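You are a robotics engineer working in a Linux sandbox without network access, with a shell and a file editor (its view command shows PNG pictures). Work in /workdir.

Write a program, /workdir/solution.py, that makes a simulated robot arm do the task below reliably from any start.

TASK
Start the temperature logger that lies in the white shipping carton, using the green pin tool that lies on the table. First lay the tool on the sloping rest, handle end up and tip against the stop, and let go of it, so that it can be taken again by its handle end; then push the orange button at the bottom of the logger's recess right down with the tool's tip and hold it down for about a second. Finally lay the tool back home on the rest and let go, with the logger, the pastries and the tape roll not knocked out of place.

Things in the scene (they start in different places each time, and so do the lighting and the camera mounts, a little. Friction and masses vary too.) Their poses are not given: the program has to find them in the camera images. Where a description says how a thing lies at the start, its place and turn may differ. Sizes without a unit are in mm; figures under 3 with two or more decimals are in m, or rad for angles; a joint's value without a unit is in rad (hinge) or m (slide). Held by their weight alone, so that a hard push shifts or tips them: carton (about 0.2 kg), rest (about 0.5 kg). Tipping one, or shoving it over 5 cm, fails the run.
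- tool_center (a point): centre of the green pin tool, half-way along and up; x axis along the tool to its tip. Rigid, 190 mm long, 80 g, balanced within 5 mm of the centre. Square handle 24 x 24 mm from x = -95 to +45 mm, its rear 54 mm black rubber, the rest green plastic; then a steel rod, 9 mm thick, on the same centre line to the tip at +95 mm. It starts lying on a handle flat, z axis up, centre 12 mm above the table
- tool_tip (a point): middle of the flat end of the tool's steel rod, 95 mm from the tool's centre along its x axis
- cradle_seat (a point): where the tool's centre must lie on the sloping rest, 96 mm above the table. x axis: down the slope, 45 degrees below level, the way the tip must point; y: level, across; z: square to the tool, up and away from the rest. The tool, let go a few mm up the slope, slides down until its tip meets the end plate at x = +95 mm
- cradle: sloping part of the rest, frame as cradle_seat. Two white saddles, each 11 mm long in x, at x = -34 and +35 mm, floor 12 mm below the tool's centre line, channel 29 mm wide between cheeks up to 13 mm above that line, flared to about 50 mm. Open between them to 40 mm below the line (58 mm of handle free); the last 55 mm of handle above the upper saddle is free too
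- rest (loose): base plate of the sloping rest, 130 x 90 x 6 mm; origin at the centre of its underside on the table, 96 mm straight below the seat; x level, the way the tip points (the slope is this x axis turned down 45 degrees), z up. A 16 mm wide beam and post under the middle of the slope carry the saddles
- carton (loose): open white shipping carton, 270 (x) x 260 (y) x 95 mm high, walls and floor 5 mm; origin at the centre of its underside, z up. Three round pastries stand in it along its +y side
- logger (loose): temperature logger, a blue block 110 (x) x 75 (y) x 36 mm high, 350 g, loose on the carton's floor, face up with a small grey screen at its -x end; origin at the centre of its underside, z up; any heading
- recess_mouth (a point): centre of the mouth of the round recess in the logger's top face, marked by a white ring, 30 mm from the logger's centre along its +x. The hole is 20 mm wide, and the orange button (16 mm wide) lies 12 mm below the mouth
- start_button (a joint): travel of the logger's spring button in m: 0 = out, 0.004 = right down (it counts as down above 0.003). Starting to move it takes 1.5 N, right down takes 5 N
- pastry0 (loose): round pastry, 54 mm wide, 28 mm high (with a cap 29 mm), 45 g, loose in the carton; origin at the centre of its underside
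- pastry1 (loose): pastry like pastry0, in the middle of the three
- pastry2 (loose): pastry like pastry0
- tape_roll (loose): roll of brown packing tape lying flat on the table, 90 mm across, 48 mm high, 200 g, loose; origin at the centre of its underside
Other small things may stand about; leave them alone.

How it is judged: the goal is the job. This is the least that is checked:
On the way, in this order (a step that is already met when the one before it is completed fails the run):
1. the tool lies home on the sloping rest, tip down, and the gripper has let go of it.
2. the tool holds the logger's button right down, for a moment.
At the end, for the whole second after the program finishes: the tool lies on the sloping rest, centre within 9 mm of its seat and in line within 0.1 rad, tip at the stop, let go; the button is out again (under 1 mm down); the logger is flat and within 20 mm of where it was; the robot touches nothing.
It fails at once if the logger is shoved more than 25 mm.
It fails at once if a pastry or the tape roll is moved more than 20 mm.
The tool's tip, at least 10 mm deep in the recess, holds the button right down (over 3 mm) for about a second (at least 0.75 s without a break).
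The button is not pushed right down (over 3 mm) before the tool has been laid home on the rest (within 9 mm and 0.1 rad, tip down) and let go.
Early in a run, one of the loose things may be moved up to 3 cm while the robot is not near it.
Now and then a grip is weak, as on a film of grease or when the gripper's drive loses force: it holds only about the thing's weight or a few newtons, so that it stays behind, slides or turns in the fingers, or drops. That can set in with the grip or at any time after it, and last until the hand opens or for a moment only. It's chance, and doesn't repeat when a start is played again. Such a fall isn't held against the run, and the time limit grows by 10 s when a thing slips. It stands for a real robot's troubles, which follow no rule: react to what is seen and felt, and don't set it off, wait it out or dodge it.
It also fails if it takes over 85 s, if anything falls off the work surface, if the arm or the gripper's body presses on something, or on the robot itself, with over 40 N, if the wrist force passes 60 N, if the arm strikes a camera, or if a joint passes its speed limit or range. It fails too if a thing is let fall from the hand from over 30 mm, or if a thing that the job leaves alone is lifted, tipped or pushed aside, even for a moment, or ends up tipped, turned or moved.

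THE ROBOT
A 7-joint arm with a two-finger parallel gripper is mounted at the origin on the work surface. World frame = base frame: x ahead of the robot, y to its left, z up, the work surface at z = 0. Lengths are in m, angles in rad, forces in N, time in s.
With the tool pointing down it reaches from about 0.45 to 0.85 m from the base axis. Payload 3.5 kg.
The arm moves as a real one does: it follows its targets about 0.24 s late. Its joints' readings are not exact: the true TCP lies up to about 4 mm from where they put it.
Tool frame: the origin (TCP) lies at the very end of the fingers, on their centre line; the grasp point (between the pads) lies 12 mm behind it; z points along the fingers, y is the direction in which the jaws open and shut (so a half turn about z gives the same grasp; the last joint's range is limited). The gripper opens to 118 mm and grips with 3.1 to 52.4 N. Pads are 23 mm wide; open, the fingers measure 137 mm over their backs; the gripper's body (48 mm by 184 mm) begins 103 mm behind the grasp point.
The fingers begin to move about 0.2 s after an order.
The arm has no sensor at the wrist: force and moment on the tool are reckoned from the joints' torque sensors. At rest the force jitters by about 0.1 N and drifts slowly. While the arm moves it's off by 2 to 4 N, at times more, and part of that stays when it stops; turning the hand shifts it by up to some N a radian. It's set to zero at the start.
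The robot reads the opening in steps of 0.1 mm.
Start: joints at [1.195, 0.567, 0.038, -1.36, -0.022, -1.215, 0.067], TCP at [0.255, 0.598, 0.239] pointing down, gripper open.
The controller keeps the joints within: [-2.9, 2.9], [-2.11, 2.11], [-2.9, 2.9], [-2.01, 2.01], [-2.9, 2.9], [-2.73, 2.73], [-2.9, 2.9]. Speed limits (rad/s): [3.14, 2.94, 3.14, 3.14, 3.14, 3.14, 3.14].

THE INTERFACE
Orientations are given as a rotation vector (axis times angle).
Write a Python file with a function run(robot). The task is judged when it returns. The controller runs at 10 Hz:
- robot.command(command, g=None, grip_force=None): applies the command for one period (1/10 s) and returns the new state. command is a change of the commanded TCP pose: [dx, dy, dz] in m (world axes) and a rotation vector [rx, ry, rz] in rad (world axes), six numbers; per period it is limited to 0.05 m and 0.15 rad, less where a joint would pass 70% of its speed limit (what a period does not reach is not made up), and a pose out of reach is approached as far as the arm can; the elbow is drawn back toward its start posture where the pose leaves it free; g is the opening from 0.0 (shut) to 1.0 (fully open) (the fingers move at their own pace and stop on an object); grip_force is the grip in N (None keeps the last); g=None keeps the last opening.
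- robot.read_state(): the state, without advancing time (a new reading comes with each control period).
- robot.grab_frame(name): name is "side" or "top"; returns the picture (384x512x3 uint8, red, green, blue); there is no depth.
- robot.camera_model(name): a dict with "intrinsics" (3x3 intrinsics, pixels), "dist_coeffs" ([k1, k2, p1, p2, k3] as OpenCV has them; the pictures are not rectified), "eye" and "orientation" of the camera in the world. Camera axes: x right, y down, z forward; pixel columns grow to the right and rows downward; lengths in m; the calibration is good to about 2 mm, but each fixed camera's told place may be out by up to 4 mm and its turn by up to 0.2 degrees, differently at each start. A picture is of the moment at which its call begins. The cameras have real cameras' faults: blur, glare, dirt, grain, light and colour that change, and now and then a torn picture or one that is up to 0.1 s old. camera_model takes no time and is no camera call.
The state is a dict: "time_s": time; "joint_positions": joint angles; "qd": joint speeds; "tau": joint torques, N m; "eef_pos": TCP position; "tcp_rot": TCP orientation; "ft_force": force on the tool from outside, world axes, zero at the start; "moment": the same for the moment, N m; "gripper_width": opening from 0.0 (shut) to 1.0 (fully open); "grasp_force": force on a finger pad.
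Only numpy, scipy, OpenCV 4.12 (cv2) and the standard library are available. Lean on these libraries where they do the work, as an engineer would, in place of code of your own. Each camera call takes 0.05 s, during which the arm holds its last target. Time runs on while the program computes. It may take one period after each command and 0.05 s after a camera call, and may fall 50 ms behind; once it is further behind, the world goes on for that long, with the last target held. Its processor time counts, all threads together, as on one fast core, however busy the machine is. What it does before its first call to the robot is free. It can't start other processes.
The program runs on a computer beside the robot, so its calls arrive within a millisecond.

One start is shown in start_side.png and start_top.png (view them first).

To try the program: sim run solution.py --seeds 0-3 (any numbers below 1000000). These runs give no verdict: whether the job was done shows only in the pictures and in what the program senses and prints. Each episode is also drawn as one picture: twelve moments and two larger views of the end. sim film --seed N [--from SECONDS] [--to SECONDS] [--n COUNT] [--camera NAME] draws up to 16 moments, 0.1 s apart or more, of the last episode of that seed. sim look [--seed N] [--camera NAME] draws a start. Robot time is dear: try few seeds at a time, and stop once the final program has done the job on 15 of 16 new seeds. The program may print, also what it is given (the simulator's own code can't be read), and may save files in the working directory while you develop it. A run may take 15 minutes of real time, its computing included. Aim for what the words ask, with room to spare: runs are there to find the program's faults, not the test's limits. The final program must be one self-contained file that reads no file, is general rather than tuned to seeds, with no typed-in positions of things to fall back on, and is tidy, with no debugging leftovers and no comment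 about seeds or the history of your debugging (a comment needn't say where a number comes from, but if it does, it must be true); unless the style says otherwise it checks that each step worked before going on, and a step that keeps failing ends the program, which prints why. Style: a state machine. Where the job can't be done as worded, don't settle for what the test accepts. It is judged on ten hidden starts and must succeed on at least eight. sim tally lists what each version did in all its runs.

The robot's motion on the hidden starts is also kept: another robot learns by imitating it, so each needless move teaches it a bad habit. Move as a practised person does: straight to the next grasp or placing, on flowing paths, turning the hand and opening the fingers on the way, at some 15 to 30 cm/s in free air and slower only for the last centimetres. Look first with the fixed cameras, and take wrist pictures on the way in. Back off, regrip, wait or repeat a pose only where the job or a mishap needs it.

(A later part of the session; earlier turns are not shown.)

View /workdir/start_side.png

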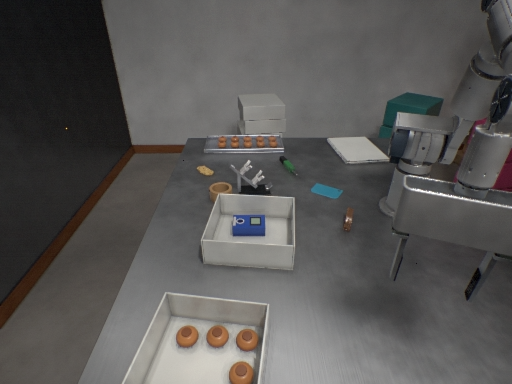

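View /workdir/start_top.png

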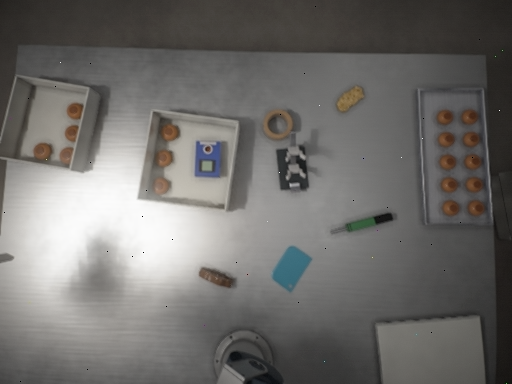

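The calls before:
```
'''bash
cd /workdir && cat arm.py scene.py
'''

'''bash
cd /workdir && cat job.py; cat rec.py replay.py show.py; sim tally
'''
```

```text
from geo import *
# ---------------------------------------------------------------- the arm
SHOULDER = np.array([0, 0, 0.283])
JOINT_SIGNS = (1, 1, 1, -1, 1, -1, 1)
LINKS = (0.283, 0.0827, 0.5144, -0.0692, 0.3946, -0.0459, 0.3397)     # each along its joint's axis
JOINT_LIMITS = np.array([2.9, 2.11, 2.9, 2.01, 2.9, 2.73, 2.9])


def kinematics(q):
    """For joint vectors (n, 7): the link ends (n, 7, 3), joint axes (n, 7, 3) and TCP rotations."""
    x, y, z = np.tile(np.eye(3)[:, None], (1, len(q), 1))
    p, ends, axes = 0, [], []
    for j, sign in enumerate(JOINT_SIGNS):
        c, s = np.cos(q[:, j:j + 1]), sign * np.sin(q[:, j:j + 1])
        if j % 2:
            z, x = c * z + s * x, c * x - s * z
        else:
            x, y = c * x + s * y, c * y - s * x
        p = p + LINKS[j] * (y if j % 2 else z)
        ends.append(p)
        axes.append(sign * (y if j % 2 else z))
    return np.stack(ends, 1), np.stack(axes, 1), np.stack([-x, -y, z], -1)


def follow(q, goals):
    """Where the joints (n, 7) end up on the way to the TCP poses (n, 4, 4), and how far short they stay."""
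    q = q.copy()
    for _ in range(16):
        ends, axes, R = kinematics(q)
        M = goals[:, :3, :3] @ R.transpose(0, 2, 1)
        axis = (M - M.transpose(0, 2, 1))[:, [2, 0, 1], [1, 2, 0]]
        sine = np.linalg.norm(axis, axis=1, keepdims=True) + 1e-9
        angle = np.arctan2(sine, np.trace(M, axis1=1, axis2=2)[:, None] - 1)
        error = np.c_[goals[:, :3, 3] - ends[:, 6], axis * angle / sine]
        size = np.linalg.norm(error * (1, 1, 1, 0.35, 0.35, 0.35), axis=1)
        pivots = np.concatenate([np.zeros((len(q), 1, 3)), ends[:, :6]], 1)
        J = np.concatenate([np.cross(axes, ends[:, 6:] - pivots), axes], 2).transpose(0, 2, 1)
        step = error * np.minimum(1, 0.13 / (size[:, None] + 1e-9))
        pull = np.zeros_like(q)
        pull[:, 2] = -0.2 * q[:, 2]
        step -= (J @ pull[..., None])[..., 0]
        q += pull + (J.transpose(0, 2, 1) @ np.linalg.solve(J @ J.transpose(0, 2, 1) + 1e-3 * np.eye(6), step[..., None]))[..., 0]
    return q, size


def strain(q, short):
    """Cost of postures: zero when comfortable, above 1 near a joint's limit or with the arm stretched."""
    margin = np.minimum((JOINT_LIMITS - np.abs(q)).min(1), (-q[:, 3] - 0.3) * 0.6)
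    return (np.maximum(0.3 - margin, 0) / 0.22) ** 2 + (short / 0.01) ** 2


PAD_DEPTH = 0.012
MAX_OPENING = 0.118
BODY = [Box(None, (-24, 24), (-92, 92), (-205, -115))]


def fingers(opening):
    inner = 500 * opening
    return [Box(None, (-11.5, 11.5), (side * inner, side * (inner + 10)), (-115, 0)) for side in (-1, 1)]


def tube(a, b, radius):
    """Points around both ends of a cylinder."""
    u, v = np.linalg.svd((b - a)[None])[2][1:]
    t = np.linspace(0, 2 * np.pi, 10, endpoint=False)[:, None]
    ring = radius * (u * np.cos(t) + v * np.sin(t))
    return np.vstack([a + ring, b + ring])


def arm_solids(q):
    """Convex point sets that cover the arm's links."""
    ends, axes, _ = (a[0] for a in kinematics(q[None]))
    forearm = ends[4] - ends[3]
    return [tube(ends[1], ends[2], 0.055), tube(ends[2] - 0.088 * axes[3], ends[3] + 0.03 * axes[3], 0.072),
            tube(ends[3], ends[4], 0.027), tube(ends[3] + 0.38 * forearm, ends[3] + 0.85 * forearm, 0.042),
            tube(ends[4] - 0.058 * axes[5], ends[5] + 0.023 * axes[5], 0.038), tube(ends[5], ends[5] + 0.14 * axes[6], 0.033)]


def surface(boxes, spacing=0.008):
    """Points along the edges and over the fingertip-side face of boxes."""
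    points = []
    for b in boxes:
        axes = [np.linspace(-1, 1, int(2 * h / spacing) + 2) for h in b.half]
        grid = np.stack(np.meshgrid(*axes), -1).reshape(-1, 3)
        keep = ((np.abs(grid) == 1).sum(1) >= 2) | (grid[:, 2] == 1)
        points.append(apply(b.pose, grid[keep] * b.half))
    return np.vstack(points)


def grip(along, above, lean):
    """TCP pose in the tool's frame: pads at (along, above), fingers leaning from square towards the tip."""
    return pose((along, 0, above), (0, np.pi - lean, 0)) @ pose((0, 0, PAD_DEPTH))


def lean_of(G):
    return np.arctan2(G[0, 2], -G[2, 2])


def extent(step):
    """Size of a shift and turn, as the way that the tip of a held tool goes."""
    return np.linalg.norm(step * (1, 1, 1, 0.15, 0.15, 0.15))


def progress(t, duration, ramp):
    """Share of a move done after time t, with smooth speeding up and slowing down."""
    def run_up(u):
        u = max(u, 0)
        return (u - ramp / np.pi * np.sin(np.pi * u / ramp)) / 2 if u < ramp else u - ramp / 2
    t = min(t, duration)
    return (run_up(t) - run_up(t - duration + ramp)) / (duration - ramp)


class Leg:
    """One straight move of the pivot point, with a turn, bowed outwards where the elbow needs the room."""

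    def __init__(self, start, goal, pivot, speed):
        self.step = difference(goal @ pose(pivot), start @ pose(pivot))
        self.length = np.linalg.norm(self.step[:3])
        cruise = max(self.length / speed, np.linalg.norm(self.step[3:]) / TURN_SPEED, 0.15)
        self.ramp = min(cruise, 0.25 + speed)
        self.duration = cruise + self.ramp
        self.begin = 0.0
        middle = stepped(start @ pose(pivot), self.step / 2) @ pose(-np.array(pivot))
        wrists = [apply(T, (0, 0, -LINKS[6])) - SHOULDER for T in (start, middle, goal)]
        a, b, c = np.linalg.norm(wrists, axis=1)
        outwards = wrists[1] * (1, 1, 0) / np.hypot(*wrists[1][:2])
        self.bow = np.r_[outwards * max(0, min(0.6, (a + c) / 2) - b) * 1.15, 0, 0, 0]

    def time_for(self, distance):
        times = np.linspace(0, self.duration, 30)
        return np.interp(distance, [self.length * progress(t, self.duration, self.ramp) for t in times], times)

    def done(self, clock):
        s = progress(clock - self.begin, self.duration, self.ramp)
        return self.step * s + self.bow * 4 * s * (1 - s)


TURN_SPEED = 0.8
FAST, NEAR, SLOW, FEEL = 0.28, 0.17, 0.05, 0.02
PERIOD, LAG = 0.1, 0.16


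class Arm:
    """Streams overlapping legs to the robot, so that the corners between them are rounded."""

    def __init__(self, robot):
        self.robot = robot
        self.state = robot.read_state()
        self.opening, self.force = None, None
        self.clock, self.sent = 0.0, self.state["time_s"]
        self.target = self.expected = self.before = self.hand
        self.trim, self.owed, self.calm = np.zeros(6), np.zeros(6), 0.0
        self.speed, self.course, self.drift = 0.0, np.zeros(3), np.zeros(3)
        self.start()

    @property
    def hand(self):
        return pose(self.state["eef_pos"], self.state["tcp_rot"])

    @property
    def joints(self):
        return np.array(self.state["joint_positions"])

    @property
    def width(self):
        return self.state["gripper_width"] * MAX_OPENING

    @property
    def push(self):
        return np.array(self.state["ft_force"])

    @property
    def remaining(self):
        return max([leg.begin + leg.duration for leg in self.legs], default=0) - self.clock

    def start(self, pivot=(0, 0, 0)):
        """Begins a new path at the present target. The pivot, in the hand's frame, moves in straight lines."""
        self.pivot, self.origin, self.goal, self.legs = np.array(pivot, float), self.target, self.target, []

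    def add(self, goal, speed, corner=0.0):
        leg = Leg(self.goal, goal, self.pivot, speed)
        leg.begin = self.clock
        if self.legs:
            last = self.legs[-1]
            overlap = min(last.time_for(corner), leg.time_for(corner))
            leg.begin = max(self.clock, last.begin + last.duration - overlap)
        self.legs.append(leg)
        self.goal = goal

    def amend(self, goal):
        """Shifts the end of the path, starting at once."""
        leg = Leg(self.goal, goal, self.pivot, NEAR)
        leg.begin = self.clock
        self.legs.append(leg)
        self.goal = goal

    def tick(self):
        now = self.robot.read_state()["time_s"]
        self.clock += np.clip(now - self.sent, PERIOD, 1.5 * PERIOD)
        self.sent = now
        T = self.origin @ pose(self.pivot)
        for leg in self.legs:
            T = stepped(T, leg.done(self.clock))
        self.send(T @ pose(-self.pivot))

    def send(self, target):
        step = difference(target, self.target)
        step /= max(1, np.linalg.norm(step[:3]) / 0.045, np.linalg.norm(step[3:]) / 0.145)
        self.before, since = self.hand, self.state["time_s"]
        g = None if self.opening is None else self.opening / MAX_OPENING
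        self.state = self.robot.command(step + self.trim, g=g, grip_force=self.force)
        elapsed = max(self.state["time_s"] - since, PERIOD)
        self.expected = stepped(self.expected, difference(self.target, self.expected) * (1 - np.exp(-elapsed / LAG)))
        self.target = stepped(self.target, step)
        self.speed = extent(difference(self.hand, self.before)) / elapsed
        self.course = step[:3] / (np.linalg.norm(step[:3]) + 1e-9)
        self.keep_in_step(extent(step) / PERIOD, elapsed)

    def keep_in_step(self, pace, elapsed):
        """The controller does not make up what a period failed to reach. While the arm creeps through
        free air, trims the commands so that the hand is where the targets say it should be."""
        self.calm = self.calm + elapsed if pace < 0.07 else 0
        self.owed += 0.5 * (self.trim - self.owed)
        self.trim = np.zeros(6)
        if self.calm > 0.35 and np.linalg.norm(self.push - self.drift) < 5:
            error = 0.3 * (difference(self.expected, self.hand) - 2 * self.owed)
            self.trim = error / max(1, extent(error) / 0.003)

    def bump(self):
        """The force, if any, that does not help the hand on its course. Follows the sensor's drift in free air."""
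        force = self.push - self.drift
        if np.linalg.norm(force) < 5:
            self.drift = self.drift + 0.2 * force
        return force - max(force @ self.course, 0) * self.course

    def wait(self):
        self.send(self.target)

    def recoil(self, back):
        """Drops the path and pulls the target back to just behind where the arm is."""
        spot = moved(self.hand, back)
        for _ in range(2):
            self.send(spot)
        self.start()

    def settle(self):
        """Waits until the arm has all but stopped."""
        for _ in range(10):
            self.wait()
            if self.speed < 0.012:
                break
        self.start()
from things import *
from arm import *
# ---------------------------------------------------------------- what is known of the scene

TOOL_STEPS = [0.001] * 3 + [0.02] * 3
IN_HAND = combine(spread_of(4, np.radians(np.arange(-240, -10, 5))), spread_of(0, np.arange(-0.045, 0.1, 0.006)),
                  spread_of(2, (-0.012, -0.004, 0.004)))
NEARBY = combine(spread_of(0, np.linspace(-0.036, 0.036, 19)), spread_of(1, np.linspace(-0.036, 0.036, 19)))
LEANING = combine(spread_of(5, (-0.15, 0, 0.15)), spread_of(4, np.radians(np.arange(-60, 61, 10))),
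                  spread_of(0, (-0.015, 0, 0.015)))


def variances(*sigmas):
    return np.diag(np.square(sigmas))


class Scene:
    """Poses of the things as the top camera places them, and how that differs from the arm's readings."""

    def __init__(self, robot, arm):
        self.robot, self.arm = robot, arm
        self.cameras = {name: Camera(robot.camera_model(name)) for name in ("side", "top")}
        self.top, self.side = self.cameras["top"], self.cameras["side"]
        self.at = {}                # shape: pose
        self.carton = None
        self.side_shifts = []       # (place, pixel shift that makes the side camera agree with the top one)
        self.grip = None            # TCP pose in the tool's frame while it is held
        self.bias = np.zeros(3)     # seen position less the arm's reading
        self.doubt = np.eye(9) * 0.003 ** 2     # covariance of the bias and of the tool's pose in the hand

    @property
    def seat(self):
        return self.at[REST] @ SEAT

    @property
    def mouth(self):
        return apply(self.at[LOGGER], MOUTH)

    @property
    def held(self):
        return moved(self.arm.hand @ inv(self.grip), self.bias)

    def to_arm(self, T):
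        return moved(T, -self.bias)

    def shoot(self, *names):
        pictures = {name: clean(self.robot.grab_frame(name)) for name in names or self.cameras}
        self.arm.state = self.robot.read_state()
        return pictures

    def hidden(self, name, shape, T):
        """Mask of the pixels where something known may stand between a camera and the shape at pose T."""
        camera, hand = self.cameras[name], moved(self.arm.hand, self.bias)
        solids = arm_solids(self.arm.joints) + [apply(hand, b.corners) for b in BODY + fingers(self.arm.width)]
        others = [apply(self.carton, w.corners) for w in WALLS] if name == "side" else []
        if shape is TOOL:
            others += [apply(self.at[REST], b.corners) for b in REST.boxes]
            solids += [apply(self.at[REST], b.corners) for b in CHEEKS]
        elif self.grip is not None:
            solids += [apply(self.held, b.corners) for b in TOOL.boxes]
        depth = np.linalg.norm(T[:3, 3] - camera.eye)
        solids += [c for c in others if np.linalg.norm(c.mean(0) - camera.eye) < depth - 0.04]
        mask = np.zeros((384, 512), np.uint8)
        for corners in solids:
            cv2.fillConvexPoly(mask, cv2.convexHull(np.int32(camera.project(corners) * 16)), 1, cv2.LINE_8, 4)
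        return cv2.dilate(mask, np.ones((3, 3), np.uint8))

    def masks(self, pictures, shape, T):
        """Readies the cameras for a look at the shape near pose T."""
        if self.side_shifts:
            self.side.shift = min(self.side_shifts, key=lambda s: np.linalg.norm(s[0] - T[:2, 3]))[1]
        return {name: self.hidden(name, shape, T) for name in pictures}

    def views(self, pictures, masks, shape, T):
        """The views that show enough of the shape."""
        views = [View(self.cameras[name], pictures[name], shape, T, masks[name]) for name in pictures]
        return [v for v in views if v.shown(T) > 0.15]

    def survey(self):
        top = clean(np.sort([self.robot.grab_frame("top") for _ in range(3)], 0)[1])
        pictures = self.shoot("side")
        self.at = {shape: find(self.top, top)
                   for shape, find in ((LOGGER, find_logger), (REST, find_rest), (TOOL, find_tool))}
        if any(T is None for T in self.at.values()):
            return False
        self.carton = find_carton(self.top, top, self.at[LOGGER])
        for shape in self.at:
            self.register(pictures, shape)
        print('  shifts', [s.round(2) for _, s in self.side_shifts])
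        return True

    def register(self, pictures, shape):
        """Finds the pixel shift that makes the side camera agree with the top camera about a thing."""
        T = self.at[shape]
        views = self.views(pictures, self.masks(pictures, shape, T), shape, T)
        pixel = self.side.pose[:3, :2] * np.linalg.norm(T[:3, 3] - self.side.eye) / self.side.K[0, 0]
        doubt = 0.5 if self.side_shifts else 2.0
        x, _ = fit(views, lambda x: moved(T, pixel @ x), (0.4, 0.4), variances(doubt, doubt))
        shift = self.side.project(T[:3, 3] + pixel @ x) - self.side.project(T[:3, 3])
        self.side_shifts.append((T[:2, 3], self.side.shift + shift))

    def track(self, pictures, shape, refine=False):
        """Looks whether a standing thing has been moved by a few centimetres; True if it has.
        With `refine`, small changes are taken over too."""
        old = self.at[shape]
        masks = self.masks(pictures, shape, old)
        views = self.views(pictures, masks, shape, old)
        views = [v for v in views if v.shown(old) > (0.8 if v.camera is self.top else 0.45)]
        if not views:
            return False
        pictures = {name: pictures[name] for name in pictures if any(v.camera is self.cameras[name] for v in views)}
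        was = likeness(views, old)
        guesses = [slide(self.cameras[n], p.mean(-1, dtype=np.float32), shape, old, 12, masks[n])[1]
                   for n, p in pictures.items()]
        if shape is LOGGER and "top" in pictures:
            guesses += logger_guesses(self.top, pictures["top"])
        guesses = [T for T in guesses if 0.005 < np.linalg.norm(T[:3, 3] - old[:3, 3]) < 0.045
                   and T[:3, 0] @ old[:3, 0] > 0]
        scored = [(likeness(self.views(pictures, masks, shape, T), T), T) for T in guesses]
        score, T = max(scored, key=lambda s: s[0], default=(0, old))
        if score < was - 0.1:
            if not refine:
                return False
            T = old
        views = self.views(pictures, masks, shape, T)
        x, _ = fit(views, planar(T), PLANAR_STEPS, variances(0.01, 0.01, 0.03))
        T = planar(T)(x)
        now, way = likeness(views, T), np.linalg.norm(T[:3, 3] - old[:3, 3])
        shifted = way > 0.004 and now > max(was + 0.05, 0.62)
        print('  track', 'TRL'[[TOOL, REST, LOGGER].index(shape)], list(pictures), round(was, 2), round(now, 2), ((T - old)[:2, 3] * 1e3).round(1), round(heading(inv(old) @ T), 3), shifted)
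        if shifted or (refine and "top" in pictures and way <= 0.004 and now > 0.5):
            self.at[shape] = T
            if shifted and shape is LOGGER and "top" in pictures:
                self.carton = find_carton(self.top, pictures["top"], T)
        return shifted

    def take(self):
        """The jaws have closed on the tool: it is centred between them, and otherwise where it was seen."""
        tool = self.at[TOOL]
        G = inv(tool) @ moved(self.arm.hand, self.bias)
        along, _, above = apply(G, (0, 0, -PAD_DEPTH))
        self.grip = grip(along, above, lean_of(G))
        link = np.zeros((9, 3))
        link[:3], link[[3, 5]] = np.eye(3), -tool[:3, [0, 2]].T
        own = variances(0, 0, 0, 0.003, 0.0003, 0.0007, 0.005, 0.008, 0.004)
        self.doubt = link @ self.doubt[:3, :3] @ link.T + own

    def glance(self):
        """While the arm moves: is the green of the tool about where it should be? A picture may be old."""
        pictures, T = self.shoot("side"), self.held
        way = difference(self.arm.before @ inv(self.grip), self.arm.hand @ inv(self.grip))
        poses = np.array([stepped(T, way * share) for share in (0, 0.35, 0.7)])
        overlap, pixels = Greens(self.cameras, pictures, self.masks(pictures, TOOL, T), T[:3, 3], 0.12).overlap(poses)
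        if overlap.max() < .65: print('  glance', overlap.round(2), pixels.round())
        return pixels.min() < 70 or overlap.max() > 0.4

    def measure_grip(self, pictures):
        """Refines the bias and the grip from pictures of the tool in the resting hand, and finds the
        new grip if the tool has slipped. False if the tool cannot be made out."""
        T = self.held
        masks = self.masks(pictures, TOOL, T)
        pads = moved(self.arm.hand, self.bias) @ pose((0, 0, -PAD_DEPTH))
        greens = Greens(self.cameras, pictures, masks, pads[:3, 3], 0.15)
        poses = np.concatenate([T[None], pads @ IN_HAND])
        change = np.linalg.norm(poses[:, :3, 3] - T[:3, 3], axis=1) + 0.1 * (1 - poses[:, :3, 0] @ T[:3, 0])
        guess = poses[np.argmax(greens.overlap(poses)[0] - change - 0.03 * (change > 1e-6))]
        start = np.r_[0, 0, 0, difference(inv(T) @ guess, np.eye(4))]

        def pose_of(x):
            return moved(T @ pose(x[3:6], x[6:]), x[:3])

        # Fit as if the tool may have slipped, then see whether what was measured also suits a firm grip.
        firm = self.doubt + variances(0.0008, 0.0008, 0.0008, 0.0007, 0, 0.0003, 0.002, 0.006, 0.002)
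        loose = firm + variances(0, 0, 0, 0.008, 0, 0.008, 0, 0.12, 0)
        views = self.views(pictures, masks, TOOL, guess)
        x, doubt = fit(views, pose_of, [0.001] * 3 + TOOL_STEPS, loose, start)
        info = np.linalg.inv(doubt) - np.linalg.inv(loose)
        pull = np.linalg.solve(doubt, x) - np.linalg.solve(loose, start)
        firm_doubt = np.linalg.inv(info + np.linalg.inv(firm))
        firm_x = firm_doubt @ pull
        surprise = 2 * pull @ x - x @ info @ x - pull @ firm_x
        print('  held', (x * 1e3).round(1), (firm_x * 1e3).round(1), np.sqrt(np.diag(firm_doubt)[:3] * 1e6).round(1), [(round(float(v.match), 2), round(float(v.seen), 2)) for v in views], 'surp', round(surprise, 1), 'dice', greens.score(T).round(2), greens.score(pose_of(x)).round(2))
        if surprise < 15:
            x, doubt = firm_x, firm_doubt
        if greens.score(pose_of(x)) < 0.5:
            return False
        if surprise >= 15:
            print("  the tool has shifted in the fingers")
        self.bias, self.doubt = self.bias + x[:3], doubt
        self.grip = inv(pose(x[3:6], x[6:])) @ self.grip
        return True

    def track_tool(self, pictures):
        """Follows the tool as it lies flat near its last place. Returns None if it is not seen there,
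        else whether it has moved."""
        old = self.at[TOOL]
        masks = self.masks(pictures, TOOL, old)
        greens = Greens(self.cameras, pictures, masks, old[:3, 3], 0.11)
        poses = old @ NEARBY
        overlap, pixels = greens.overlap(poses)
        was = greens.score(old)
        T = poses[np.argmax(overlap - np.linalg.norm(NEARBY[:, :3, 3], axis=1))]
        print('  track T', list(pictures), was.round(2), overlap.max().round(2), pixels.min().round(), ((T - old)[:2, 3] * 1e3).round())
        if overlap.max() < 0.55:
            return None
        x, doubt = fit(self.views(pictures, masks, TOOL, T), planar(T), PLANAR_STEPS, variances(0.006, 0.006, 0.03))
        T = planar(T)(x)
        way = (inv(old) @ T)[:2, 3]
        moved_off = way @ np.linalg.solve(doubt[:2, :2] + variances(0.001, 0.001), way) > 9 and greens.score(T) > was
        print('     ->', ((T - old)[:2, 3] * 1e3).round(1), heading(inv(old) @ T).round(2), greens.score(T).round(2), moved_off)
        if moved_off:
            self.at[TOOL] = T
        return bool(moved_off)

    def seated(self, pictures):
        """Does the tool lie home on the rest?"""
        seat = self.seat
        masks = self.masks(pictures, TOOL, seat)
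        views = self.views(pictures, masks, TOOL, seat)
        x, _ = fit(views, lambda x: seat @ pose(x[:3], x[3:]), TOOL_STEPS,
                   variances(0.006, 0.002, 0.002, 0.01, 0.04, 0.02))
        T = seat @ pose(x[:3], x[3:])
        overlap = Greens(self.cameras, pictures, masks, seat[:3, 3], 0.11).score(T)
        like = likeness([v for v in views if v.camera is self.side] or views, T)
        print('  seated', (x * 1e3).round(1), [(round(float(v.match), 2), round(float(v.seen), 2)) for v in views], overlap.round(2))
        if overlap + like < 0.9 or np.linalg.norm(x[:3]) > 0.007 or np.linalg.norm(x[3:]) > 0.07:
            return False
        self.at[TOOL] = seat
        return True

    def locate_tool(self, pictures):
        """Finds the tool after a mishap, however it lies."""
        found = []
        for pixels in blobs(tint(pictures["top"], 1), 0.08)[:3]:
            points = self.top.at_height(pixels, 0.02)
            middle = points.mean(0)
            if not 0.25 < np.linalg.norm(middle) < 0.9 or middle[0] < 0.1:
                continue
            masks = self.masks(pictures, TOOL, pose(middle))
            greens = Greens(self.cameras, pictures, masks, middle + (0, 0, 0.03), 0.12)
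            axis = np.linalg.eigh(np.cov(points[:, :2].T))[1][:, 1]
            for yaw in np.arctan2(axis[1], axis[0]) + np.array([0, np.pi]):
                centres = [flat(*self.top.at_height(pixels.mean(0), z)[0], yaw) for z in np.arange(TOOL_HALF, 0.125, 0.007)]
                poses = combine(np.array(centres), LEANING)
                poses = poses[poses[:, 2, 3] > np.abs(poses[:, 2, 0]) * TIP[0]]
                score = greens.overlap(poses)[0] - 0.15 * np.abs(poses[:, 2, 0]) - 0.5 * poses[:, 2, 3]
                T = poses[score.argmax()]
                views = self.views(pictures, masks, TOOL, T)
                found.append((score.max() + likeness(views, T), T, views, greens))
        if not found:
            return False
        _, guess, views, greens = max(found, key=lambda f: f[0])
        x, _ = fit(views, lambda x: guess @ pose(x[:3], x[3:]), TOOL_STEPS,
                   variances(0.01, 0.01, 0.006, 0.01, 0.1, 0.2), rounds=14)
        T = guess @ pose(x[:3], x[3:])
        pitch = -np.arcsin(T[2, 0])
        print('  located', (T[:3, 3] * 1e3).round(), np.degrees([heading(T), pitch]).round(), [(round(float(v.match), 2), round(float(v.seen), 2)) for v in views], greens.score(T).round(2))
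        if likeness(views, T) + greens.score(T) < 1.0:
            return False
        floor = TOOL_HALF + CARTON_FLOOR * (np.abs(apply(inv(self.carton), T[:3, 3])[:2]).max() < 0.13)
        if T[2, 3] < floor + 0.006 and abs(pitch) < 0.1:
            self.at[TOOL] = flat(*self.top.at_height(self.top.project(T[:3, 3]), floor)[0], heading(T))
        else:
            self.at[TOOL] = flat(*T[:3, 3], heading(T)) @ pose(rotvec=(0, pitch, 0))
        return True

    def clearance(self, poses, points):
        """Least distance from the points, carried to each pose, to the rest, the carton and the logger."""
        world = points @ poses[:, :3, :3].transpose(0, 2, 1) + poses[:, None, :3, 3]
        least = np.full(len(poses), 0.02)
        for T, boxes in ((self.at[REST], REST.boxes), (self.carton, WALLS), (self.at[LOGGER], LOGGER.boxes)):
            local = apply(inv(T), world)
            corners = np.vstack([b.corners for b in boxes])
            close = ((local > corners.min(0) - 0.02) & (local < corners.max(0) + 0.02)).all(-1)
            if close.any():
                np.minimum.at(least, np.nonzero(close)[0], np.min([b.distance(local[close]) for b in boxes], 0))
        return least
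```

```text
from scene import *
# ---------------------------------------------------------------- planning

PICK_OPENING, RELEASE_OPENING, PASS_OPENING = 0.052, 0.036, 0.082
GRIP_FORCE, LOOSE_FORCE = 38.0, 3.1
HANDLE_END = -0.070
UP = np.array([0, 0, 1.0])
PICK_POINTS = surface(BODY + fingers(PICK_OPENING))
PLACE_POINTS = surface(fingers(RELEASE_OPENING), 0.006)
TOO_COSTLY = 7.0


def release_pose(scene, upslope=0.005, shallow=0.0):
    """Where the tool is let go: just over the saddles and a little up the slope. A shallow release tips it
    about the upper saddle, which spares the elbow when the rest stands close to the arm's base."""
    hinge = pose((-0.034, 0, -TOOL_HALF))
    return scene.seat @ hinge @ pose(rotvec=(0, -shallow, 0)) @ inv(hinge) @ pose((-upslope, 0, 0.002))


def crowding(clearance, wanted):
    return (np.maximum(wanted - clearance, 0) / (0.4 * wanted)) ** 2


def place_costs(scene, joints, grips, upslopes=(0.005,)):
    """For each grip, with the arm coming from the matching joints: the best release pose and its cost."""
    options = [(u, s) for u in upslopes for s in (0, 0.04)]
    releases = np.array([release_pose(scene, *o) for o in options])
    hands = (releases @ grips[:, None]).reshape(-1, 4, 4)
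    cost = strain(*follow(np.repeat(joints, len(options), 0), hands)) + crowding(scene.clearance(hands, PLACE_POINTS), 0.009)
    cost = cost.reshape(len(grips), -1) + [12 * s + 20 * abs(u - 0.004) for u, s in options]
    return releases[cost.argmin(1)], cost.min(1)


def plan_release(scene, joints):
    releases, costs = place_costs(scene, joints[None], scene.grip[None], (0.003, 0.005, 0.007, 0.010))
    return releases[0], costs[0]


def plan_pick(scene, joints):
    """Chooses the grip on the lying tool that suits both the pick and the laying on the rest.
    Returns the grip and the cost of the pick alone."""
    options = []
    for lean in np.radians(np.arange(-30, 66, 5)):
        above = 0.005 + PAD_DEPTH * np.cos(lean) + 0.0115 * abs(np.sin(lean)) - TOOL_HALF
        for along, cost in ((0.009 * np.tan(lean) + 0.002, 0.0), (HANDLE_END, 0.8), (-0.04, 1.0), (0.025, 1.0)):
            options.append((grip(along, above, lean), cost))
    grips, preference = map(np.array, zip(*options))
    picks = scene.at[TOOL] @ grips
    at_pick, short = follow(np.tile(joints, (len(picks), 1)), picks)
    room = np.min([scene.clearance(picks + pose(UP * z) - np.eye(4), PICK_POINTS) for z in (0, 0.04)], 0)
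    pick_cost = strain(at_pick, short) + crowding(room, 0.016)
    place_cost = place_costs(scene, at_pick, grips)[1]
    best = np.argmin(preference + pick_cost + np.minimum(place_cost, TOO_COSTLY))
    print('  pick', (grips[best][:3, 3] * 1e3).round(), np.degrees(lean_of(grips[best])).round(), pick_cost[best].round(2), place_cost[best].round(2))
    return grips[best], pick_cost[best]


def upright(scene, yaw, height):
    """Pose of the tool standing with its tip `height` over the recess, turned `yaw` from the rest's heading."""
    return flat(*scene.mouth + UP * height, heading(scene.at[REST]) + yaw) @ pose(rotvec=(0, np.pi / 2, 0)) @ pose(-TIP)


def plan_press(scene, joints, grips):
    """Chooses among grips on the handle's end, and how far to turn the hand on the way to the logger."""
    yaws = np.radians(np.arange(-100, 101, 20))
    at_seat, short = follow(np.tile(joints, (len(grips), 1)), scene.seat @ grips)
    cost = strain(at_seat, short) + 0.15 * np.abs([np.pi / 2 - lean_of(G) for G in grips])
    presses = (np.array([upright(scene, yaw, -0.016) for yaw in yaws]) @ grips[:, None]).reshape(-1, 4, 4)
    # The top camera should see the tool: past the gripper's body, with the hand leaning away from it.
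    towards = scene.top.eye - scene.mouth
    sight = scene.mouth + UP * 0.09 + towards * np.linspace(0.15, 0.3, 6)[:, None]
    past_body = BODY[0].distance((sight - presses[:, None, :3, 3]) @ presses[:, :3, :3]).min(1)
    hiding = np.clip(1 - past_body / 0.03, 0, 1) + np.maximum(-presses[:, :2, 2] @ towards[:2], 0) / np.hypot(*towards[:2])
    reach = strain(*follow(np.repeat(at_seat, len(yaws), 0), presses))
    cost = cost[:, None] + (reach + hiding).reshape(len(grips), -1) + 0.25 * np.abs(yaws)
    g, y = np.unravel_index(cost.argmin(), cost.shape)
    print('  press', np.degrees(lean_of(grips[g])).round(), np.degrees(yaws[y]).round(), cost.min().round(2))
    return grips[g], yaws[y]


# ---------------------------------------------------------------- the state machine

BUTTON_DEPTH = 0.016        # of the tip under the mouth, with the button right down
PRESS_FORCE, HOLD_TIME = 13.0, 0.9
PRESS_GAIN = 5e-5           # m per N of force error, each period
MAX_VISITS = 6


class GiveUp(Exception):
    pass


class Job:
    """Each state is a method that does one step, checks it, and returns the next state."""

    def __init__(self, robot):
        self.arm = Arm(robot)
        self.scene = Scene(robot, self.arm)
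        self.laid = self.pressed = False
        self.astride = False    # the open fingers stand either side of the tool on the rest
        self.spot = None        # free place on the table: where the tool was first taken from
        self.taken_at = None    # hand pose at the last closing of the jaws
        self.yaw = 0.0

    def run(self):
        state, visits = self.survey, {}
        while state is not None:
            name = state.__name__
            visits[name] = visits.get(name, 0) + 1
            if visits[name] > MAX_VISITS:
                raise GiveUp(f"step '{name}' keeps failing")
            print(f"{self.arm.state['time_s']:5.1f} s  {name}")
            state = state()

    # Building blocks

    def holding(self):
        return self.arm.width > 0.018

    def travel(self, limit=15.0, watch=None):
        """Follows the path, calling `watch` on the way. Stops short, returning False, at a bump over
        `limit` N, if the tool drops, or if `watch` returns False."""
        arm = self.arm
        while arm.remaining > 0:
            arm.tick()
            bump = arm.bump()
            if np.linalg.norm(bump) > limit:
                print(f"  bumped into something: {bump.round(1)} N")
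                arm.recoil(0.003 * bump / np.linalg.norm(bump))
                return False
            if (self.scene.grip is not None and not self.holding()) or (watch and not watch()):
                arm.start()
                return False
        return True

    def carry(self):
        """Follows the path with an eye on the tool."""
        arm, due, doubts = self.arm, self.arm.clock + 0.4, 0

        def watch():
            nonlocal due, doubts
            if self.grip_failed_early():
                return False
            if arm.clock >= due and arm.remaining > 0.3:
                doubts = 0 if self.scene.glance() else doubts + 1
                due = arm.clock + (0 if doubts else 0.45)
            return doubts < 2

        return self.travel(watch=watch)

    def grip_failed_early(self):
        """The pads have lost their force while the tool can still be put straight back."""
        return (self.arm.state["grasp_force"] < GRIP_FORCE / 3
                and np.linalg.norm(self.arm.hand[:3, 3] - self.taken_at[:3, 3]) < 0.025)

    def approach(self, goal, pivot=(0, 0, 0)):
        """Plans the empty hand's way down to the goal, over everything that stands on the table."""
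        arm = self.arm
        arm.opening = PICK_OPENING
        arm.start(pivot)
        here = arm.target
        if np.linalg.norm(difference(goal, here) * (1, 1, 0, 0.1, 0.1, 0.1)) < 0.04:
            arm.add(moved(goal, UP * max(here[2, 3] - goal[2, 3], 0) / 2), NEAR)
            arm.add(goal, NEAR, 0.02)
            return
        if here[2, 3] < 0.17:
            arm.add(moved(here, UP * (0.185 - here[2, 3])), FAST)
        arm.add(moved(goal, UP * max(0.185 - goal[2, 3], 0.07)), FAST, 0.04)
        arm.add(goal, NEAR, 0.07)

    def close(self):
        """Closes the jaws on the tool; False if they did not find it."""
        arm = self.arm
        arm.opening, arm.force = 0.0, GRIP_FORCE
        for _ in range(12):
            width = arm.width
            arm.wait()
            if arm.width < 0.035 and (arm.state["grasp_force"] > GRIP_FORCE / 2 or width - arm.width < 0.0005):
                break
        if not 0.018 < arm.width < 0.036:
            return False
        self.scene.take()
        self.taken_at = arm.target
        return True

    def open(self, opening):
        arm = self.arm
        arm.opening, arm.force, self.scene.grip = opening, GRIP_FORCE, None
        for _ in range(10):
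            arm.wait()
            if arm.width > opening - 0.006:
                break

    def goal_for(self, tool):
        return self.scene.to_arm(tool) @ self.scene.grip

    def start_carry(self, height):
        """Begins a path for the held tool by raising its lower end to the height."""
        arm, tool = self.arm, self.scene.held
        arm.start(apply(inv(self.scene.grip), TIP))
        rise = height - apply(tool, [TIP, -TIP])[:, 2].min()
        if rise > 0.005:
            arm.add(moved(arm.target, UP * rise), FAST)

    def inspect(self, shape):
        """With the hand at rest: updates a standing thing's pose and the grip. False if the tool is not seen."""
        for _ in range(3):
            if not self.holding():
                return False
            self.pictures = self.scene.shoot()
            self.scene.track(self.pictures, shape)
            if self.scene.measure_grip(self.pictures):
                return True
        return False

    # The job

    def survey(self):
        found = self.scene.survey()
        self.arm.target = self.arm.expected = self.arm.hand
        return self.pick if found else self.survey

    def pick(self):
        arm, scene = self.arm, self.scene
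        G, cost = plan_pick(scene, arm.joints)
        if cost > TOO_COSTLY:
            raise GiveUp("the tool lies where the hand cannot take it")
        self.approach(scene.to_arm(scene.at[TOOL] @ G))
        looks = [(2.5, "top"), (0.95, "side")] if self.spot is None else []

        def watch():
            """Things may still be moved while the hand is on its way."""
            nonlocal G
            if looks and arm.remaining < looks[0][0]:
                pictures = scene.shoot(looks.pop(0)[1])
                if any([scene.track(pictures, REST), scene.track_tool(pictures)]):
                    if scene.clearance((scene.at[TOOL] @ G)[None], PICK_POINTS)[0] < 0.010:
                        G, _ = plan_pick(scene, arm.joints)
                    arm.amend(scene.to_arm(scene.at[TOOL] @ G))
            return True

        arrived = self.travel(watch=watch)
        if self.spot is None:
            self.spot = scene.at[TOOL]
        if not (arrived and self.close()):
            return self.back_off
        pictures = scene.shoot()
        scene.track(pictures, REST)
        scene.measure_grip(pictures)
        return self.carry_to_rest

    def carry_to_rest(self):
        arm, scene = self.arm, self.scene
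        release, cost = plan_release(scene, arm.joints)
        if cost > TOO_COSTLY:
            return self.set_down
        self.start_carry(0.14)
        arm.add(self.goal_for(moved(release, UP * 0.105)), FAST, 0.045)
        arm.add(self.goal_for(moved(release, UP * 0.065)), NEAR, 0.04)
        if not self.carry():
            return self.assess
        arm.settle()
        return self.lay if self.inspect(REST) else self.search

    def lay(self):
        arm, scene = self.arm, self.scene
        release, cost = plan_release(scene, arm.joints)
        if cost > TOO_COSTLY:
            return self.set_down
        goal = self.goal_for(release)
        lean = np.clip(lean_of(scene.grip), 0, np.pi / 4)
        way_in = release[:3, :3] @ (-np.sin(lean), 0, np.cos(lean))
        arm.start(apply(inv(scene.grip), TIP))
        arm.add(moved(goal, way_in * 0.028 / np.cos(lean)), NEAR)
        arm.add(goal, SLOW, 0.008)
        if not self.travel(limit=9.0) and (not self.holding() or (inv(release) @ scene.held)[2, 3] > 0.005):
            return self.back_off
        passes_saddle = not self.pressed and scene.grip[0, 3] > -0.04
        self.open(PASS_OPENING if passes_saddle else RELEASE_OPENING if self.pressed else PICK_OPENING)
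        if self.pressed:
            return self.withdraw
        self.laid = any(scene.seated(scene.shoot()) for _ in range(3))
        self.astride = self.laid
        return self.regrip if self.laid else self.search

    def regrip(self):
        arm, scene = self.arm, self.scene
        grips = np.array([grip(HANDLE_END, 0, lean) for lean in np.radians(np.arange(40, 91, 5))])
        G, self.yaw = plan_press(scene, arm.joints, grips)
        goal = scene.to_arm(scene.seat @ G)
        if self.astride:
            arm.start((0, 0, -PAD_DEPTH))
            arm.add(goal, NEAR)
        else:
            self.approach(goal, (0, 0, -PAD_DEPTH))
        self.astride = False
        if not (self.travel() and self.close()):
            return self.back_off
        pictures = scene.shoot()
        scene.track(pictures, LOGGER)
        scene.measure_grip(pictures)
        return self.carry_to_logger

    def carry_to_logger(self):
        arm, scene = self.arm, self.scene
        self.start_carry(0.135)
        arm.add(self.goal_for(upright(scene, self.yaw, 0.095)), FAST, 0.035)
        arm.add(self.goal_for(upright(scene, self.yaw, 0.016)), NEAR, 0.03)
        if not self.carry():
            return self.assess
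        arm.settle()
        return self.aim

    def aim(self):
        if not self.inspect(LOGGER):
            return self.search
        self.scene.track(self.pictures, REST, refine=True)
        return self.press if self.can_press() else self.carry_to_rest

    def can_press(self):
        G = self.scene.grip
        return -0.09 < apply(G, (0, 0, -PAD_DEPTH))[0] < -0.03 and 0.6 < lean_of(G) < 2.0

    def press(self):
        arm, scene = self.arm, self.scene
        base = arm.push

        def felt():
            return (arm.push - base)[2], scene.mouth[2] - apply(scene.held, TIP)[2]

        arm.start(apply(inv(scene.grip), TIP))
        arm.add(self.goal_for(upright(scene, self.yaw, 0.005)), SLOW)
        arm.add(self.goal_for(upright(scene, self.yaw, -0.011)), FEEL, 0.002)
        arm.add(self.goal_for(upright(scene, self.yaw, -BUTTON_DEPTH - 0.008)), FEEL / 2, 0.001)
        while arm.remaining > 0 and felt()[0] < 7 and self.holding():
            arm.tick()
        force, depth = felt()
        print('  contact', ((apply(scene.held, TIP) - scene.mouth) * 1e3).round(1), (arm.push - base).round(1)); HH = []
        if force < 7 or depth < 0.010:
            print(f"  the press failed: {force:.1f} N at {depth * 1000:.0f} mm")
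            arm.recoil(UP * 0.002)
            return self.back_off
        arm.send(moved(arm.target, UP * (arm.hand[2, 3] - arm.target[2, 3] - 0.0005)))
        since = arm.state["time_s"]
        while arm.state["time_s"] < since + HOLD_TIME - PERIOD / 2:
            force, _ = felt()
            HH.append(round(force))
            if force < 6:
                print("  the button was not held down")
                return self.back_off
            arm.send(moved(arm.target, UP * PRESS_GAIN * (force - PRESS_FORCE)))
        print('  hold', HH, ((apply(scene.held, TIP) - scene.mouth) * 1e3).round(1))
        import copy; sc = copy.copy(scene); print('  DEV', end=''); sc.measure_grip(scene.shoot())
        self.pressed = True
        return self.carry_to_rest

    def withdraw(self):
        arm, scene = self.arm, self.scene
        arm.start()
        arm.add(moved(arm.target, UP * 0.07), NEAR)
        self.travel()
        return None if any(scene.seated(scene.shoot()) for _ in range(3)) else self.search

    # Mishaps

    def back_off(self):
        arm = self.arm
        if self.scene.grip is None:
            self.open(PICK_OPENING)
        arm.start()
        arm.add(moved(arm.target, UP * 0.035), NEAR)
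        self.travel(limit=40)
        return self.assess

    def assess(self):
        arm, scene = self.arm, self.scene
        if scene.grip is not None and self.holding() and self.grip_failed_early():
            print("  the grip is weak: putting the tool back")
            arm.add(self.taken_at, NEAR)
            self.travel()
            return self.search
        arm.settle()
        if scene.grip is None or not self.inspect(REST):
            return self.search
        if self.laid and not self.pressed and self.can_press():
            over = np.linalg.norm((apply(scene.held, TIP) - scene.mouth)[:2]) < 0.015
            return self.aim if over else self.carry_to_logger
        return self.carry_to_rest

    def set_down(self):
        """Lays the tool on the free place on the table, to take it again with a grip that suits the rest."""
        arm, scene = self.arm, self.scene
        tool = scene.held
        pitch = np.arctan2(-tool[2, 0], tool[2, 2])
        lean = lean_of(scene.grip)
        if abs(pitch) < 0.9 and -0.3 < lean < 0.85:
            pitch = 0.0
        end = TIP if pitch >= 0 else -TIP
        # The lower end touches down first; the tool then swings flat between loosely held pads.
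        contact = self.spot @ pose(end)
        poses = [contact @ pose(rotvec=(0, pitch * share, 0)) @ pose(-end) for share in np.linspace(1, 0, 5)]
        final_lean = np.clip(lean - pitch, -0.2, 0.6) if pitch else lean
        along, _, above = apply(scene.grip, (0, 0, -PAD_DEPTH))
        hands = [scene.to_arm(T @ grip(along, above, a)) for T, a in zip(poses, np.linspace(lean, final_lean, 5))]
        hands = [moved(H, UP * max(0.004 - apply(H, PLACE_POINTS)[:, 2].min(), 0)) for H in hands]
        hands[0] = moved(hands[0], -UP * (TOOL_HALF - 0.002) * abs(np.sin(pitch)) ** 3)
        self.start_carry(0.15)
        arm.add(moved(hands[0], UP * 0.14), FAST, 0.04)
        arm.add(moved(hands[0], UP * 0.015), NEAR, 0.04)
        arm.add(hands[0], SLOW, 0.005)
        if pitch:
            self.travel(limit=9.0)
            arm.force = LOOSE_FORCE
            arm.start((0, 0, -PAD_DEPTH))
            for H in hands[1:]:
                arm.add(H, 2 * SLOW, 0.01)
        self.travel(limit=12.0)
        scene.at[TOOL], scene.grip = self.spot, None
        return self.back_off

    def search(self):
        """Looks for the tool from where the hand is."""
        self.open(PICK_OPENING)
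        return self.find_tool(self.scene.shoot(), clear_view=False) or self.stand_aside

    def stand_aside(self):
        """Swings the arm out of the cameras' way and looks again."""
        arm, scene = self.arm, self.scene
        arm.start()
        high = moved(arm.target, UP * max(0.22 - arm.target[2, 3], 0))
        arm.add(high, FAST)
        azimuth, height = (-0.7, 0.24) if np.arctan2(high[1, 3], high[0, 3]) > 0.1 else (0.55, 0.38)
        arm.add(flat(0.6 * np.cos(azimuth), 0.6 * np.sin(azimuth), height, azimuth) @ pose(rotvec=(np.pi, 0, 0)), FAST, 0.04)
        self.travel(limit=30)
        pictures = scene.shoot()
        scene.track(pictures, REST, refine=True)
        scene.track(pictures, LOGGER)
        return self.find_tool(pictures, clear_view=True) or self.stand_aside

    def find_tool(self, pictures, clear_view):
        scene = self.scene
        if scene.seated(pictures):
            self.laid = True
            return self.withdraw if self.pressed else self.regrip
        if clear_view:
            return self.pick if scene.locate_tool(pictures) else None
        return self.pick if scene.at[TOOL][2, 3] < 0.02 and scene.track_tool(pictures) is not None else None


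def run(robot):
    try:
        Job(robot).run()
    except GiveUp as reason:
        print("Giving up:", reason)

import pickle as _pk
_run = run
class _Rec:
    def __init__(s, r): s.r, s.log = r, []
    def command(s, c, g=None, grip_force=None):
        st = s.r.command(c, g=g, grip_force=grip_force); s.log.append(('cmd', np.array(c), g, st)); return st
    def read_state(s):
        st = s.r.read_state(); s.log.append(('state', st)); return st
    def grab_frame(s, n):
        f = s.r.grab_frame(n); s.log.append(('frame', n, f)); return f
    def camera_model(s, n):
        m = s.r.camera_model(n); s.log.append(('model', n, m)); return m
def run(robot):
    np.set_printoptions(suppress=True, linewidth=200)
    r = _Rec(robot); i = int(abs(robot.camera_model('top')['eye'][0]*1e7) % 100000); print('id', i)
    try: _run(r)
    finally: _pk.dump(r.log, open('/workdir/logs/%d.pkl' % i, 'wb'))
# offline: feed a recorded run to the current code for as long as it makes the same calls
import sys,pickle,numpy as np,cv2
import cur
from cur import *
np.set_printoptions(suppress=True,linewidth=200)
L=[e for e in pickle.load(open('logs/%s.pkl'%sys.argv[1],'rb'))]
class End(Exception):pass
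class R:
    def __init__(s): s.i=0;s.st=L[0][1]
    def nxt(s,kind,name=None):
        j=s.i
        while j<len(L) and not(L[j][0]==kind and (name is None or L[j][1]==name)):
            if L[j][0]=='cmd': return None
            j+=1
        if j>=len(L): raise End
        s.i=j+1;return L[j]
    def read_state(s):
        if s.i<len(L) and L[s.i][0]=='state': s.st=L[s.i][1];s.i+=1
        return s.st
    def camera_model(s,n): return [e[2] for e in L if e[0]=='model' and e[1]==n][0]
    def grab_frame(s,n):
        e=s.nxt('frame',n)
        if e: return e[2]
        c=[(abs(k-s.i),k) for k,e in enumerate(L) if e[0]=='frame' and e[1]==n];print('  (frame off by %d)'%min(c)[0]);return L[min(c)[1]][2]
    def command(s,c,g=None,grip_force=None): s.st=s.nxt('cmd')[3];return s.st
ims=[]
def snap(s,pics,T,tag):
    m=s.masks(pics,TOOL,T)
    for n,p in pics.items():
        cam=s.cameras[n];o=(cam.project(T[:3,3])-32).astype(int).clip(0,(448,320));z=6
        c=cv2.resize(p[o[1]:o[1]+64,o[0]:o[0]+64],None,fx=z,fy=z,interpolation=cv2.INTER_CUBIC)
        mm=cv2.resize(m[n][o[1]:o[1]+64,o[0]:o[0]+64],None,fx=z,fy=z,interpolation=0)
        cv2.drawContours(c,cv2.findContours(mm,cv2.RETR_LIST,cv2.CHAIN_APPROX_NONE)[0],-1,(255,255,0),1)
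        for b in TOOL.boxes:
            uv=(cam.project(apply(T,b.corners))-o+.5)*z-.5
            cv2.polylines(c,[cv2.convexHull(np.int32(uv))],True,(255,0,0),1)
        cv2.putText(c,'%s %.1f'%(tag,s.arm.state['time_s']),(5,20),0,.6,(0,255,255),2);ims.append(c)
def wrap(name,get):
    f=getattr(Scene,name)
    def g(s,p):
        r=f(s,p);snap(s,p,get(s),'%s %s'%(name[:4],r));return r
    setattr(Scene,name,g)
wrap('measure_grip',lambda s:s.held);wrap('seated',lambda s:s.seat);wrap('locate_tool',lambda s:s.at[TOOL])
try: run(R())
except End: pass
ims=ims[:24]
while len(ims)%6:ims.append(ims[0]*0)
cv2.imwrite(sys.argv[2] if len(sys.argv)>2 else 'a.png',np.vstack([np.hstack(ims[i:i+6]) for i in range(0,len(ims),6)])[...,::-1])
import sys,pickle,cv2,numpy as np
L=pickle.load(open('logs/%s.pkl'%sys.argv[1],'rb'))
np.set_printoptions(precision=3,suppress=True,linewidth=200)
if len(sys.argv)>2:
    a,b=map(float,sys.argv[2:4]);st=int(sys.argv[4]) if len(sys.argv)>4 else 1
    for e in [e for e in L if e[0]=='cmd'][::st]:
        s=e[3]
        if a<=s['time_s']<=b: print('%.2f'%s['time_s'],(s['eef_pos']*1e3).round(1),'q',s['joint_positions'][[2,3,5,6]].round(2),'F',s['ft_force'].round(1),'w%.1f'%(s['gripper_width']*118),'g%.1f'%s['grasp_force'],'v%.0f'%(np.linalg.norm(e[1][:3])*1e4))
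else:
    ims=[];t=0
    for e in L:
        if e[0] in('cmd','state'):t=e[-1]['time_s']
        if e[0]=='frame' and t>.5:
            im=e[2][20:280,120:420] if e[1]=='top' else e[2][110:284,170:370]
            im=cv2.resize(im,(500,434),interpolation=cv2.INTER_CUBIC);cv2.putText(im,'%.1f'%t,(5,20),0,.7,(255,255,0),2);ims.append(im)
    while len(ims)%4:ims.append(ims[0]*0)
    cv2.imwrite('a.png',np.vstack([np.hstack(ims[i:i+4]) for i in range(0,len(ims),4)])[...,::-1])
version 1, probe.py: 4 runs, on seeds 0-3; peak wrist force 0 N, highest fall 0 mm, largest shift of a thing to be left alone 0 mm
version 2, probe.py: 16 runs, on seeds 4-19; peak wrist force 0 N, highest fall 0 mm, largest shift of a thing to be left alone 0 mm
version 3, probe2.py: 1 runs, on seeds 0; peak wrist force 1 N, highest fall 0 mm, largest shift of a thing to be left alone 0 mm
version 4, probe3.py: 1 runs, on seeds 0; peak wrist force 0 N, highest fall 0 mm, largest shift of a thing to be left alone 0 mm
version 5, dev.py: 1 runs, on seeds 2; peak wrist force 48 N, highest fall 7 mm, largest shift of a thing to be left alone 0 mm
version 6, dev.py: 1 runs, on seeds 2; peak wrist force 55 N, highest fall 0 mm, largest shift of a thing to be left alone 0 mm
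version 7, dev.py: 2 runs, on seeds 2-3; peak wrist force 22 N, highest fall 0 mm, largest shift of a thing to be left alone 1 mm
version 8, dev.py: 4 runs, on seeds 0-1,3,7; peak wrist force 28 N, highest fall 3 mm, largest shift of a thing to be left alone 3 mm
version 9, dev.py: 3 runs, on seeds 0-1,3; peak wrist force 61 N, highest fall 4 mm, largest shift of a thing to be left alone 3 mm
The program as it stands hasn't run.
```

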